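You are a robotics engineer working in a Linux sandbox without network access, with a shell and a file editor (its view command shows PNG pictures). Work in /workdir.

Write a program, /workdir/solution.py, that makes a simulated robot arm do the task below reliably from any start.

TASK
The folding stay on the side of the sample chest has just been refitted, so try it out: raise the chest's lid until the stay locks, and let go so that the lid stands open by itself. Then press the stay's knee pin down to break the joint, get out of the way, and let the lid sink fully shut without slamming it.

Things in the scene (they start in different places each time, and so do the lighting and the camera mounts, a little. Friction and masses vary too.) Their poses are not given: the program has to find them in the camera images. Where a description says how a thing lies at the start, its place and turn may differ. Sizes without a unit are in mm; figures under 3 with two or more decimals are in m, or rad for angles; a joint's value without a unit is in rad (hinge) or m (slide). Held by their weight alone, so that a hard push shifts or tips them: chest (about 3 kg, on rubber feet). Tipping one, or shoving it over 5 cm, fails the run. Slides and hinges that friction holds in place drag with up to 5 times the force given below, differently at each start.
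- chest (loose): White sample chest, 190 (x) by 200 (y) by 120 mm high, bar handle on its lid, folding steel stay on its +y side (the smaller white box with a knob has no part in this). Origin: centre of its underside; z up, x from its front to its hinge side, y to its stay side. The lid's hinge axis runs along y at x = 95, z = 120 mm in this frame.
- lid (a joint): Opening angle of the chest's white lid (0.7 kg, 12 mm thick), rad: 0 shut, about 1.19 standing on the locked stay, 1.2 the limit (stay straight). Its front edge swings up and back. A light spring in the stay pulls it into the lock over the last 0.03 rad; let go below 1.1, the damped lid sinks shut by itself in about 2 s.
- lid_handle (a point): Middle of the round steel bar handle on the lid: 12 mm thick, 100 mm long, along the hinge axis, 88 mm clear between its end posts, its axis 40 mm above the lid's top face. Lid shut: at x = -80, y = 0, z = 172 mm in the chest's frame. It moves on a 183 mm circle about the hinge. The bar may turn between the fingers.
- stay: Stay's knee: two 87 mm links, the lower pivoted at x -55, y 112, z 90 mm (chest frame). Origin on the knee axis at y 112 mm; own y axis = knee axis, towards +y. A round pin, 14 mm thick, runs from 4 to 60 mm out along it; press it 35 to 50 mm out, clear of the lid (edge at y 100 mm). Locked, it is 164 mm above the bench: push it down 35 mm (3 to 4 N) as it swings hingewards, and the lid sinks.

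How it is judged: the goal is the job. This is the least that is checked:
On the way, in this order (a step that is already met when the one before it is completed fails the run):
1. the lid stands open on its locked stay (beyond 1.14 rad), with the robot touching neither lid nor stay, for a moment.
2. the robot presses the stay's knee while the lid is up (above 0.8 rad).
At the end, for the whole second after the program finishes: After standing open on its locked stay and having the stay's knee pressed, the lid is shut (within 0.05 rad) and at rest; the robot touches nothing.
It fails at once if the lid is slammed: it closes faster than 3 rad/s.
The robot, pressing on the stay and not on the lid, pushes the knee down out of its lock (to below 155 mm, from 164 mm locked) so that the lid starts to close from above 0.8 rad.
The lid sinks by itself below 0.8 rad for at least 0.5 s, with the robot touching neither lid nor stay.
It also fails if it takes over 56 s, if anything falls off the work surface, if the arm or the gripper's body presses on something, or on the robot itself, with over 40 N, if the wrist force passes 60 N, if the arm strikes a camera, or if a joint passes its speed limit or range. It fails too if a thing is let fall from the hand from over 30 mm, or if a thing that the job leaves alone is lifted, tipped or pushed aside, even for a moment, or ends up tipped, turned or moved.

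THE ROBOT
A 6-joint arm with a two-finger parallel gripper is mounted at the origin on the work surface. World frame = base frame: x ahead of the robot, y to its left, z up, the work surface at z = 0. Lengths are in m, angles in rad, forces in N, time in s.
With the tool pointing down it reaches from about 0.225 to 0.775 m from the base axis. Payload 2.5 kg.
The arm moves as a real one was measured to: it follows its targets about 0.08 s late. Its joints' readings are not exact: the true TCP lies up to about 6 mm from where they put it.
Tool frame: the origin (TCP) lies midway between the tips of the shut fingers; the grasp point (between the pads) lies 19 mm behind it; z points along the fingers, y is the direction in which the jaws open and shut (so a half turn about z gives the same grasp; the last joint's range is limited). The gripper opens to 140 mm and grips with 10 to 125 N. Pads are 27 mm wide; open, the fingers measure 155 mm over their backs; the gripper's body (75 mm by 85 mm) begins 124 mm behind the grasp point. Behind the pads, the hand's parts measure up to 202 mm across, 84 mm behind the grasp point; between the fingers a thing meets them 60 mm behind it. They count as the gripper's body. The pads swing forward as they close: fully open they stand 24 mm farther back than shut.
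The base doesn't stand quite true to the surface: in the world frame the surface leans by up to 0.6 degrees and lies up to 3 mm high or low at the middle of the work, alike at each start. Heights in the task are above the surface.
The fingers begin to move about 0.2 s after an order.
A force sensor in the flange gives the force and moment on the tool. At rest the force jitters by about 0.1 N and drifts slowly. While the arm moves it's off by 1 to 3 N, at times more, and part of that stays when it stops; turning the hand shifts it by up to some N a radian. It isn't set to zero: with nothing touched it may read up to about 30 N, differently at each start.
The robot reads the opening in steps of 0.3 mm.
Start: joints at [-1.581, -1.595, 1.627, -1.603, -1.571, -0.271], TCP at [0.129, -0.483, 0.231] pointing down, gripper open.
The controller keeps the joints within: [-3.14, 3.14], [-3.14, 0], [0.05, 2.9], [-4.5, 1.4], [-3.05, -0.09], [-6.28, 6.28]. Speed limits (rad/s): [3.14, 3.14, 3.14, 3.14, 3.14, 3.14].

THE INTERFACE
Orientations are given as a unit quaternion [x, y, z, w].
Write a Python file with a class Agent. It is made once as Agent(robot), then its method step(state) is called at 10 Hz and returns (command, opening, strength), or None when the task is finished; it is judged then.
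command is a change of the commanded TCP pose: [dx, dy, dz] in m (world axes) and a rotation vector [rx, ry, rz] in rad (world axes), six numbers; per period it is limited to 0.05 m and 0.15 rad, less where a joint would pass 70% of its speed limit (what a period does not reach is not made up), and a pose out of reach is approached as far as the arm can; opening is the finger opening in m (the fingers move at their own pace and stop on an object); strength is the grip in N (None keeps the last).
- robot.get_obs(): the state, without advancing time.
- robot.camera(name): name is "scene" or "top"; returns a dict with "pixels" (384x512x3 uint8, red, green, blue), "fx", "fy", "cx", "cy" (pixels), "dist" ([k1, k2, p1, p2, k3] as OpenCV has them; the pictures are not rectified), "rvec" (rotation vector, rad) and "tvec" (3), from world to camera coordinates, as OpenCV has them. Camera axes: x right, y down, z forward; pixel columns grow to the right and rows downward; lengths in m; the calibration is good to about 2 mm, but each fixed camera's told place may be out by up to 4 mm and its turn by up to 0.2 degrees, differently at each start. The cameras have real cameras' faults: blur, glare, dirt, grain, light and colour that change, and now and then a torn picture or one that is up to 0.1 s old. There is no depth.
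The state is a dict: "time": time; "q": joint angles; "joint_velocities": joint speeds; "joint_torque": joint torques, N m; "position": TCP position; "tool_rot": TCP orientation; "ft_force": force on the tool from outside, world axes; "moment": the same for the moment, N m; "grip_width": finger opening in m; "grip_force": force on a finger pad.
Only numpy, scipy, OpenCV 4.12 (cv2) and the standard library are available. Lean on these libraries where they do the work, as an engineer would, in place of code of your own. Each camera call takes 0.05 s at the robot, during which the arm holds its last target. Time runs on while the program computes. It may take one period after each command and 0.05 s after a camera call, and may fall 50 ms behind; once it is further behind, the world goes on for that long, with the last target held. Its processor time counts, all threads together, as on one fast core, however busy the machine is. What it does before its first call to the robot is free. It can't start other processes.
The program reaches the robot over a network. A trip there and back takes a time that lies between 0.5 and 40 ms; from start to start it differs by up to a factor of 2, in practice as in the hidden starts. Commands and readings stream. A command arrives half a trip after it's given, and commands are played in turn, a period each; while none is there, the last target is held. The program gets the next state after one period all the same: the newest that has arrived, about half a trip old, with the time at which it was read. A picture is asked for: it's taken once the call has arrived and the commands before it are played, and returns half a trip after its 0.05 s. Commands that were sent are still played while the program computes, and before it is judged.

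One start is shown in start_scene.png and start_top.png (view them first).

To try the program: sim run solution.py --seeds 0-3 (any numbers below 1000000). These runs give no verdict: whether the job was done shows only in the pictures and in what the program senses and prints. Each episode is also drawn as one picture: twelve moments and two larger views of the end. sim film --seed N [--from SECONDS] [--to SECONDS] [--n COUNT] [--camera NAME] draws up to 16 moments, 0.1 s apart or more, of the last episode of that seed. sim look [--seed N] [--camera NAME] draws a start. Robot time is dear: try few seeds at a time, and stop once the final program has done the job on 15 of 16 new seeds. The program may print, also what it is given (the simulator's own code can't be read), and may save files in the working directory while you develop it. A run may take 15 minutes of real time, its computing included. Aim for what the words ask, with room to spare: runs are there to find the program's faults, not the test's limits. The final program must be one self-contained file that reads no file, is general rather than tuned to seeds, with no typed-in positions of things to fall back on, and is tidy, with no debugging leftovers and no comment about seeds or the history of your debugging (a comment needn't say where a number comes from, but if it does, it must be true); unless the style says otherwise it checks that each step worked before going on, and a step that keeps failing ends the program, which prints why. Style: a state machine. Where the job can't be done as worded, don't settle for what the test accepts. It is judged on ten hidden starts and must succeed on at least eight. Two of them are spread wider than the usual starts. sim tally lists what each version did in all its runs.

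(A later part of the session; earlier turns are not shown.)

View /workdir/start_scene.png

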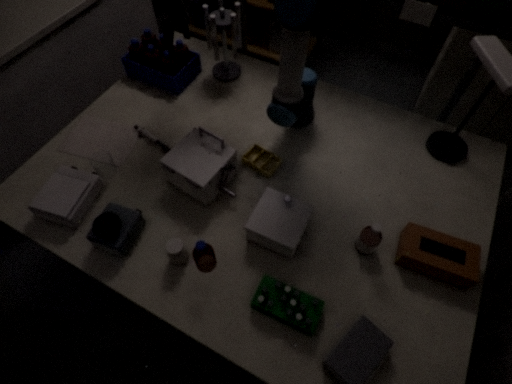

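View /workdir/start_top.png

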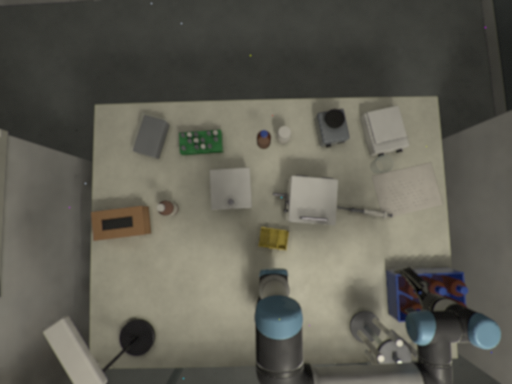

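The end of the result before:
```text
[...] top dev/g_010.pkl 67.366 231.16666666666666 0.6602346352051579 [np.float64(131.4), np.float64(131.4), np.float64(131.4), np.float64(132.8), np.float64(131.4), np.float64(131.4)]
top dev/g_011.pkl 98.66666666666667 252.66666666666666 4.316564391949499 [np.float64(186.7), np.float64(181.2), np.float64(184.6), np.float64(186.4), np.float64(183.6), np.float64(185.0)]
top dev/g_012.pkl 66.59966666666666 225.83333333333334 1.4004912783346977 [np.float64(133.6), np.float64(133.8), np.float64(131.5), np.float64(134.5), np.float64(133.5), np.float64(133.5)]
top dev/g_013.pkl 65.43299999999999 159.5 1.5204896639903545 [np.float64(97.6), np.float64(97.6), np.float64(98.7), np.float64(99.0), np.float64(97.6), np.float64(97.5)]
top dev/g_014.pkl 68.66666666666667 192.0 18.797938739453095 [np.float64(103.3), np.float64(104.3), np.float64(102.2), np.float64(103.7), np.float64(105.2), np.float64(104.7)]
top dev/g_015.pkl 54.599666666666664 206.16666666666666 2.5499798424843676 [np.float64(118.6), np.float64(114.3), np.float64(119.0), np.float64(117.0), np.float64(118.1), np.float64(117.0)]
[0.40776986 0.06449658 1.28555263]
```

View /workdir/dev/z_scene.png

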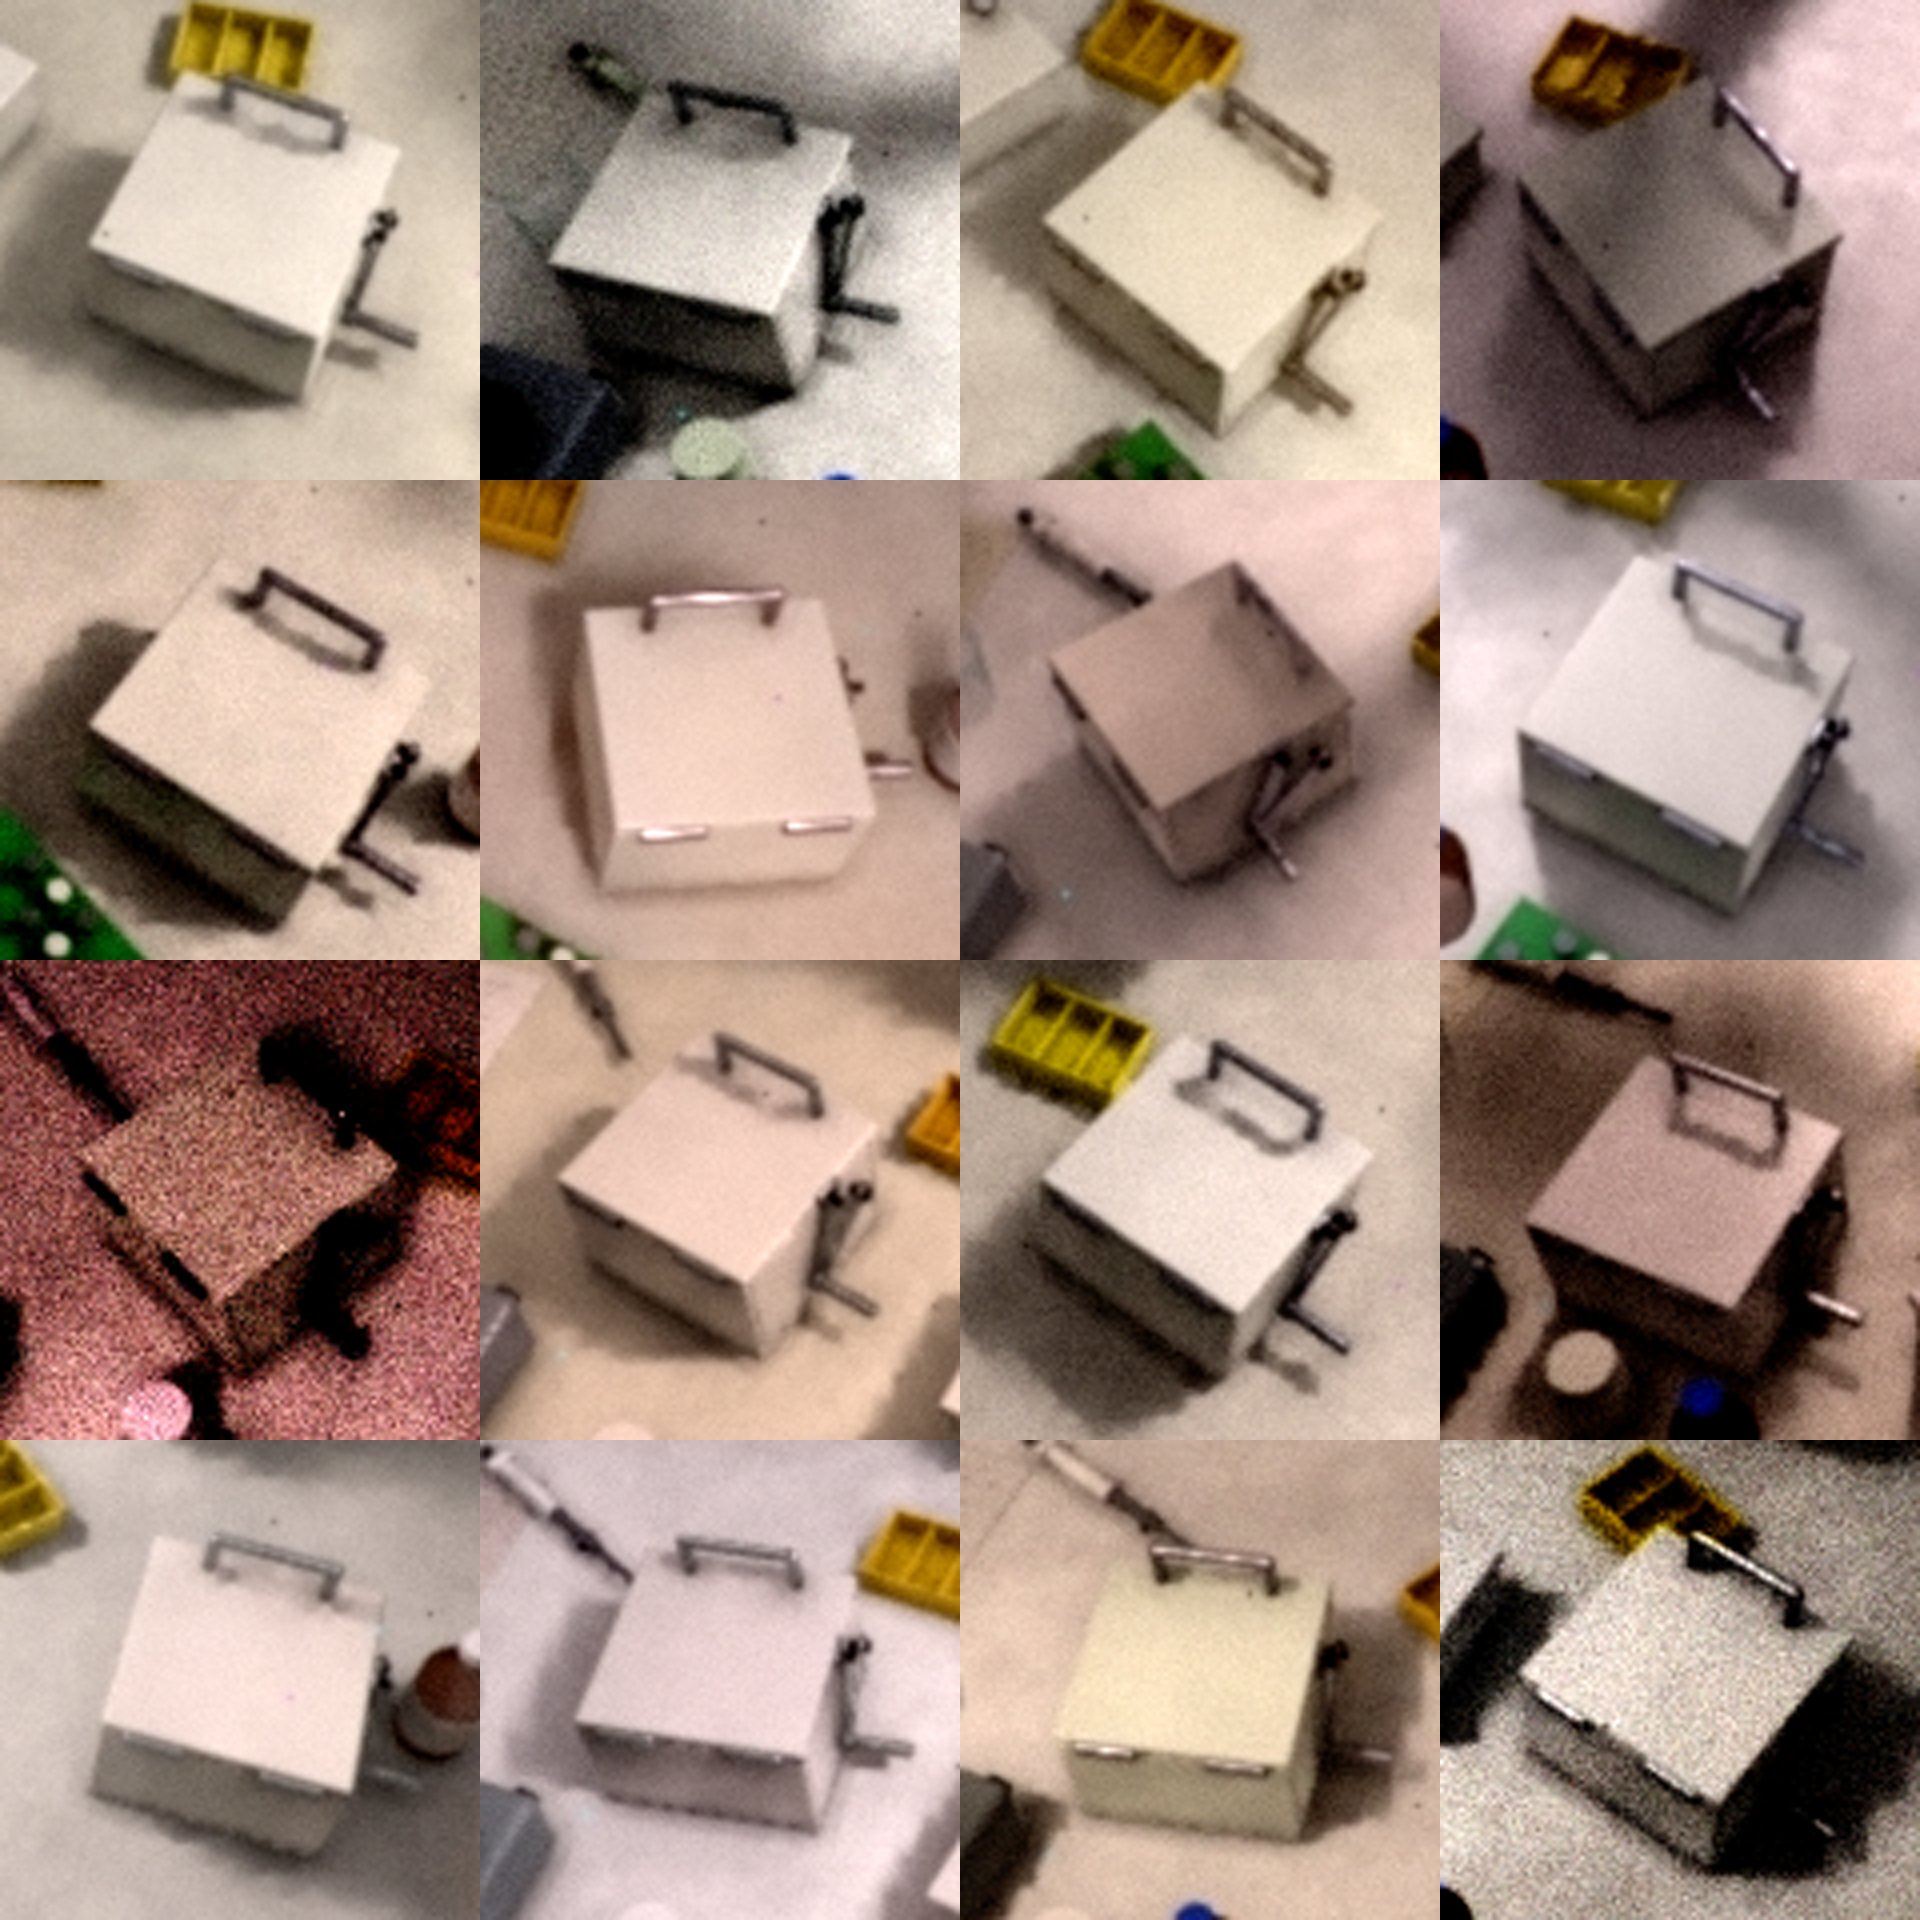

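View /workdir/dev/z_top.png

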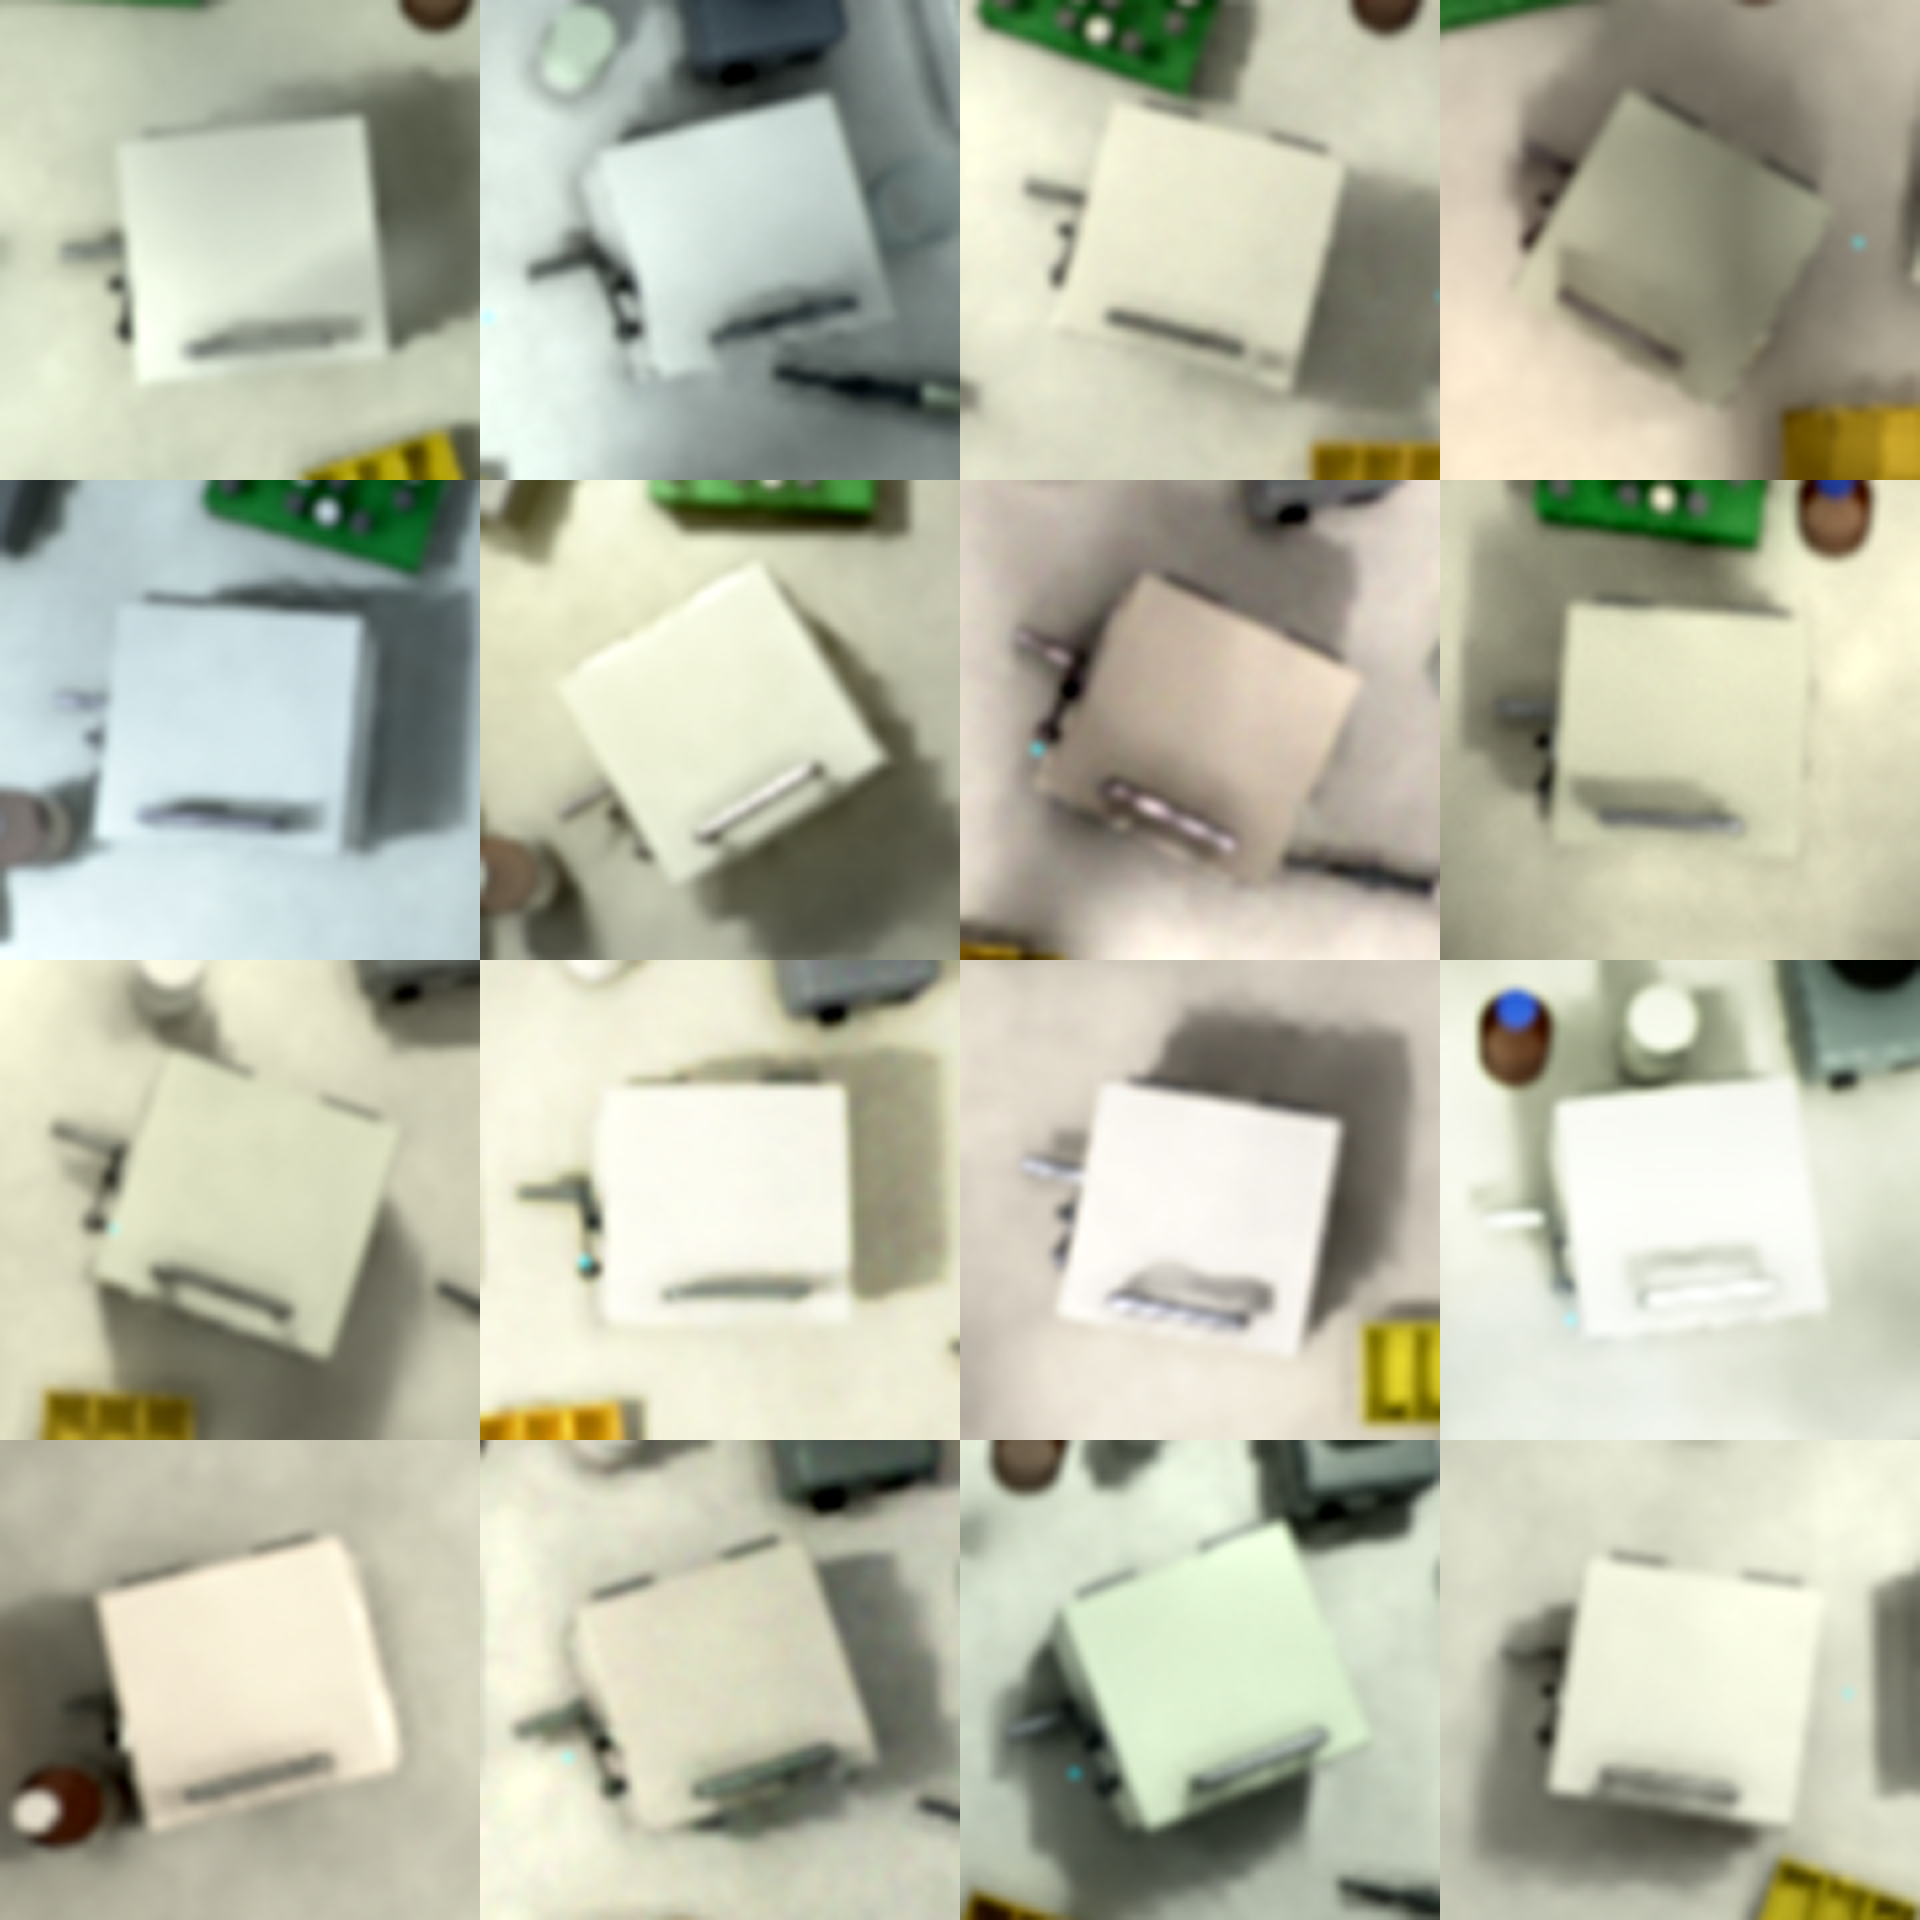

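```bash
cd /workdir; cat > dev/vis.py <<'E'
import cv2
import numpy as np
from scipy import ndimage
from scipy.spatial.transform import Rotation

HALF_X, HALF_Y, BODY_TOP, LID_TOP = 0.095, 0.100, 0.120, 0.132
HINGE = np.array([0.095, 0.0, 0.120])
HANDLE = np.array([-0.080, 0.0, 0.172])
X, Y, Z = np.eye(3)

def swing(points, lid):
    """Where points of the shut lid lie (chest frame) when it is open by the angle lid."""
    return HINGE + Rotation.from_rotvec(lid * Y).apply(np.asarray(points) - HINGE)

class Model:
    """Short straight pieces of the chest's outline and steel rods, as seen from one eye point."""
    SAMPLES = 10

    def __init__(self, eye, lid=0.0, lid_only=False):
        self.ends, self.is_rod, self.weight = [], [], []
        turn = Rotation.from_rotvec(lid * Y)
        corners = np.array([[-HALF_X, -HALF_Y, 0], [HALF_X, -HALF_Y, 0], [HALF_X, HALF_Y, 0], [-HALF_X, HALF_Y, 0]])
        normals = [-Y, X, Y, -X]
        faces = [(eye - c) @ n > 0 for c, n in zip(corners, normals)]
        top = swing(corners + LID_TOP * Z, lid)
        for i in range(4):
            j = (i + 1) % 4
            self.add(top[i], top[j], 3, False, 1.0)
            if lid_only:
                continue
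            if faces[i]:
                self.add(corners[i], corners[j], 3, False, 0.4)
            if faces[i] or faces[i - 1]:
                self.add(corners[i], corners[i] + BODY_TOP * Z, 1, False, 0.6)
        self.add(*swing([HANDLE - 0.05 * Y, HANDLE + 0.05 * Y], lid), 2, True, 1.5)
        if not lid_only:
            self.add([0.020, 0.130, 0.045], [0.020, 0.172, 0.045], 1, True, 1.0)
        ends = np.array(self.ends)
        along = (np.arange(self.SAMPLES)[:, None] + 0.5) / self.SAMPLES
        self.points = ends[:, :1] + along * (ends[:, 1:] - ends[:, :1])
        self.is_rod, self.weight = np.array(self.is_rod), np.array(self.weight)

    def add(self, a, b, pieces, is_rod, weight):
        cuts = np.linspace(a, b, pieces + 1)
        self.ends += zip(cuts, cuts[1:])
        self.is_rod += [is_rod] * pieces
        self.weight += [weight] * pieces

class View:
    """A burst of pictures from one camera, merged, rectified and differentiated."""

    def __init__(self, shots):
        shot = shots[0]
        K = np.array([[shot["fx"], 0, shot["cx"]], [0, shot["fy"], shot["cy"]], [0, 0, 1]])
        R = cv2.Rodrigues(np.asarray(shot["rvec"], float))[0]
        self.P = K @ np.column_stack([R, shot["tvec"]])
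        self.eye = -R.T @ shot["tvec"]
        stack = np.sort([cv2.cvtColor(s["pixels"].astype(np.float32), cv2.COLOR_RGB2GRAY) for s in shots], axis=0)
        grey = cv2.undistort(stack[1:-1].mean(axis=0), K, np.asarray(shot["dist"], float))
        self.image = np.log(cv2.GaussianBlur(grey, (0, 0), 0.7) + 0.1 * grey.mean() + 1.0)
        self.slope = cv2.merge([cv2.Sobel(self.image, -1, dx, 1 - dx, scale=1 / 8) for dx in (1, 0)])
        soft = cv2.GaussianBlur(self.image, (0, 0), 0.8)
        self.bend = cv2.merge([cv2.Sobel(soft, -1, dx, 2 - dx, scale=1 / 4) for dx in (2, 1, 0)])
        self.grain = 0.010 + 0.7 * np.median(np.abs(self.slope[96:288, 128:384]))

    def saturate(self, response):
        response = np.abs(response)
        return response / (response + self.grain)

    def project(self, model, poses):
        """Pixels of the model's points for each pose (x, y, yaw): poses x pieces x samples x 2."""
        poses = np.atleast_2d(poses)
        frames = np.zeros((len(poses), 4, 4))
        frames[:, :3, :3] = Rotation.from_rotvec(poses[:, 2:] * Z).as_matrix()
        frames[:, :2, 3], frames[:, 3, 3] = poses[:, :2], 1
        points = np.column_stack([model.points.reshape(-1, 3), np.ones(model.points.size // 3)])
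        uvw = (points @ (self.P @ frames).transpose(0, 2, 1)).astype(np.float32)
        return (uvw[..., :2] / uvw[..., 2:]).reshape(len(poses), -1, model.SAMPLES, 2)

    def match(self, model, poses):
        """How well the picture bears the model out at each pose, from 0 to 1."""
        uv = self.project(model, poses)
        run = uv[:, :, -1] - uv[:, :, 0]
        length = np.linalg.norm(run, axis=-1) + 1e-6
        nx, ny = -run[..., 1] / length, run[..., 0] / length
        where = uv.reshape(len(uv), -1, 2)
        g = cv2.remap(self.slope, where, None, cv2.INTER_LINEAR).reshape(uv.shape).mean(axis=2)
        h = cv2.remap(self.bend, where, None, cv2.INTER_LINEAR).reshape(*uv.shape[:3], 3).mean(axis=2)
        edge = g[..., 0] * nx + g[..., 1] * ny
        ridge = h[..., 0] * nx * nx + 2 * h[..., 1] * nx * ny + h[..., 2] * ny * ny
        return self.saturate(np.where(model.is_rod, ridge, edge)) @ model.weight / model.weight.sum()

    def model(self, pose, **options):
        eye = Rotation.from_rotvec(-pose[2] * Z).apply(self.eye - [pose[0], pose[1], 0])
        return Model(eye, **options)

def lid_candidates(views, count=5):
    """Poses at which both pictures show a lid-sized square at the lid's height."""
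    cell, size, half = 0.004, 320, 24
    middle = np.array([0.5, 0.0])
    found = []
    for yaw in np.radians(np.arange(-45, 45, 4.5)):
        axes = Rotation.from_rotvec(yaw * Z).as_matrix()[:2, :2] * cell
        to_world = np.zeros((4, 3))
        to_world[:2, :2] = axes
        to_world[:, 2] = [*(middle - axes @ [size / 2, size / 2]), LID_TOP, 1]
        total = 0
        for view in views:
            flat = cv2.warpPerspective(view.image, view.P @ to_world, (size, size),
                                       flags=cv2.INTER_LINEAR | cv2.WARP_INVERSE_MAP, borderMode=cv2.BORDER_REPLICATE)
            for image, back in ((flat, np.asarray), (flat.T.copy(), np.transpose)):
                edge = view.saturate(cv2.blur(cv2.Sobel(image, -1, 1, 0, scale=1 / 8), (1, 15)))
                side = np.sqrt(cv2.dilate(cv2.blur(edge, (1, 33)), np.ones((1, 3))))
                total = total + back(np.roll(side, half, 1) + np.roll(side, -half, 1))
        rows, cols = np.nonzero(total == cv2.dilate(total, np.ones((15, 15))))
        xy = (to_world[:2] @ [cols, rows, np.ones(len(rows))]).T
        reach = np.linalg.norm(xy, axis=1)
        keep = (xy[:, 0] > 0.2) & (reach > 0.3) & (reach < 0.85)
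        found += [(s, *p, yaw) for s, p in zip(total[rows, cols][keep], xy[keep])]
    picked = []
    for _, *pose in sorted(found, reverse=True):
        if all(np.hypot(pose[0] - p[0], pose[1] - p[1]) > 0.025 for p in picked):
            picked.append(np.array(pose))
        if len(picked) == count:
            break
    return picked

def refine(views, poses, step, turn, reach=3):
    """Grid search round each view's pose. The views share the yaw; their places may differ a little."""
    ticks = np.arange(-reach, reach + 1)
    grid = np.stack(np.meshgrid(ticks * step, ticks * step, ticks * turn, indexing="ij"), -1).reshape(-1, len(ticks), 3)
    trials = [pose + grid for pose in poses]
    a, b = (view.match(view.model(pose), trial.reshape(-1, 3)).reshape(-1, len(ticks))
            for view, pose, trial in zip(views, poses, trials))
    apart = np.linalg.norm(trials[0][:, None, 0, :2] - trials[1][None, :, 0, :2], axis=-1)
    score = (a[:, None] + b[None]) / 2 - 0.01 * (apart[..., None] / 0.010) ** 2
    i, j, k = np.unravel_index(score.argmax(), score.shape)
    return score[i, j, k], np.array([trials[0][i, k], trials[1][j, k]])

def find_chest(views):
    fits = []
    for pose in lid_candidates(views):
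        for quarter in range(-1, 3):
            start = pose + [0, 0, quarter * np.pi / 2]
            fits.append(refine(views, [start, start], 0.003, 0.025))
    fits.sort(key=lambda fit: -fit[0])
    fits = [refine(views, fit[1], 0.001, 0.008) for fit in fits[:5]]
    fits.sort(key=lambda fit: -fit[0])
    return refine(views, fits[0][1], 0.0004, 0.002), fits
E
cat > dev/tv.py <<'E'
import sys,pickle,glob,time; sys.path.insert(0,'dev')
from vis import *
np.set_printoptions(precision=3,suppress=True)
cv2.setNumThreads(1)
out=[];res=[]
for f in sorted(glob.glob('dev/g_*.pkl')):
    d=pickle.load(open(f,'rb'))
    t=time.process_time()
    vs=[View(d[n]) for n in ('scene','top')]
    (s,p),fits=find_chest(vs)
    res.append(p)
    print(f[-7:],'%.2fs'%(time.process_time()-t),'%.3f'%s,p.mean(0),(p[0]-p[1])[:2]*1000,np.array([v.grain for v in vs]),[(round(float(a),2),round(float(np.linalg.norm(b.mean(0)[:2]-p.mean(0)[:2])),3),int(np.degrees(b[0,2]-p[0,2]))) for a,b in fits[1:]])
    for v,q in zip(vs,p):
        uv=v.project(v.model(q),q)[0].reshape(-1,2); c=uv.mean(0).astype(int); r=55
        a=v.image[c[1]-r:c[1]+r,c[0]-r:c[0]+r]; a=np.exp(a)
        a=cv2.cvtColor(cv2.resize(cv2.normalize(a,None,0,255,cv2.NORM_MINMAX).astype('uint8'),None,fx=3,fy=3,interpolation=cv2.INTER_CUBIC),cv2.COLOR_GRAY2BGR)
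        for u in uv[::2]: 
            x,y=np.round((u-c+r+.5)*3-.5).astype(int); cv2.circle(a,(x,y),1,(0,0,255),-1)
        out.append(a)
pickle.dump(res,open('dev/res.pkl','wb'))
while len(out)%6: out.append(out[0]*0)
cv2.imwrite('dev/fit.png',np.vstack([np.hstack(out[i:i+6]) for i in range(0,len(out),6)]))
E
python3 dev/tv.py
```

View /workdir/dev/fit.png

```text
000.pkl 0.40s 0.763 [0.511 0.165 0.112] [0.4 1.6] [0.015 0.013] [(0.67, 0.003, 180), (0.64, 0.012, 87), (0.64, 0.011, -90), (0.57, 0.456, 152)]
001.pkl 0.37s 0.814 [ 0.579 -0.251  0.238] [-2.6 -1.6] [0.017 0.013] [(0.75, 0.003, 89), (0.72, 0.002, 179), (0.68, 0.244, 78), (0.66, 0.006, -88)]
002.pkl 0.39s 0.792 [ 0.556  0.154 -0.244] [-1.6  3.8] [0.015 0.013] [(0.74, 0.016, 181), (0.68, 0.003, 91), (0.65, 0.007, -89), (0.61, 0.31, 85)]
003.pkl 0.37s 0.815 [ 0.508  0.121 -0.486] [-4.8 -0.4] [0.019 0.013] [(0.73, 0.001, 179), (0.69, 0.001, -90), (0.69, 0.001, 89), (0.64, 0.29, 104)]
004.pkl 0.39s 0.819 [ 0.536  0.308 -0.087] [-7.   0.4] [0.018 0.012] [(0.72, 0.0, 178), (0.68, 0.005, -89), (0.67, 0.005, 90), (0.66, 0.192, -8)]
005.pkl 0.40s 0.773 [0.517 0.308 0.576] [0.8 0.2] [0.014 0.012] [(0.74, 0.003, -90), (0.67, 0.002, 180), (0.66, 0.004, 89), (0.63, 0.493, 83)]
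006.pkl 0.40s 0.794 [ 0.538 -0.184 -0.451] [ 3.6 -0.6] [0.016 0.013] [(0.72, 0.001, 180), (0.7, 0.004, 90), (0.63, 0.003, -88), (0.61, 0.865, -79)]
007.pkl 0.43s 0.682 [0.762 0.211 3.192] [ 4. -1.] [0.016 0.014] [(0.68, 0.188, -180), (0.64, 0.005, -177), (0.63, 0.468, -26), (0.62, 0.005, -89)]
008.pkl 0.41s 0.808 [ 0.537 -0.129 -0.318] [2.4 2. ] [0.033 0.012] [(0.73, 0.002, 179), (0.71, 0.005, 91), (0.65, 0.007, -92), (0.58, 0.464, 127)]
009.pkl 0.42s 0.731 [ 0.563 -0.159 -0.019] [-6.2  5. ] [0.016 0.011] [(0.66, 0.019, 8), (0.64, 0.025, 191), (0.63, 0.006, 179), (0.63, 0.005, 92)]
010.pkl 0.41s 0.829 [ 0.476  0.175 -0.169] [-2.8  6.2] [0.017 0.013] [(0.76, 0.002, 182), (0.72, 0.004, 90), (0.71, 0.045, 3), (0.7, 0.004, -89)]
011.pkl 0.39s 0.756 [ 0.605 -0.129  0.108] [ 0.6 -1. ] [0.022 0.011] [(0.68, 0.001, 179), (0.68, 0.001, 90), (0.64, 0.232, 86), (0.64, 0.005, -87)]
012.pkl 0.39s 0.781 [0.443 0.286 0.265] [2. 0.] [0.015 0.012] [(0.68, 0.001, 180), (0.68, 0.005, -91), (0.61, 0.002, 89), (0.6, 0.551, 74)]
013.pkl 0.38s 0.718 [ 0.576 -0.161  0.318] [-6.  -2.8] [0.014 0.012] [(0.66, 0.002, 90), (0.66, 0.009, 180), (0.6, 0.253, 130), (0.58, 0.256, 45)]
014.pkl 0.40s 0.729 [ 0.587 -0.153  0.41 ] [-4.4  0.4] [0.015 0.012] [(0.67, 0.01, 87), (0.66, 0.002, 179), (0.62, 0.259, 63), (0.62, 0.236, 167)]
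015.pkl 0.42s 0.821 [ 0.502  0.106 -0.121] [ 2.2 -4. ] [0.021 0.012] [(0.73, 0.002, 89), (0.72, 0.004, -90), (0.71, 0.004, 179), (0.61, 0.267, -81)]
```

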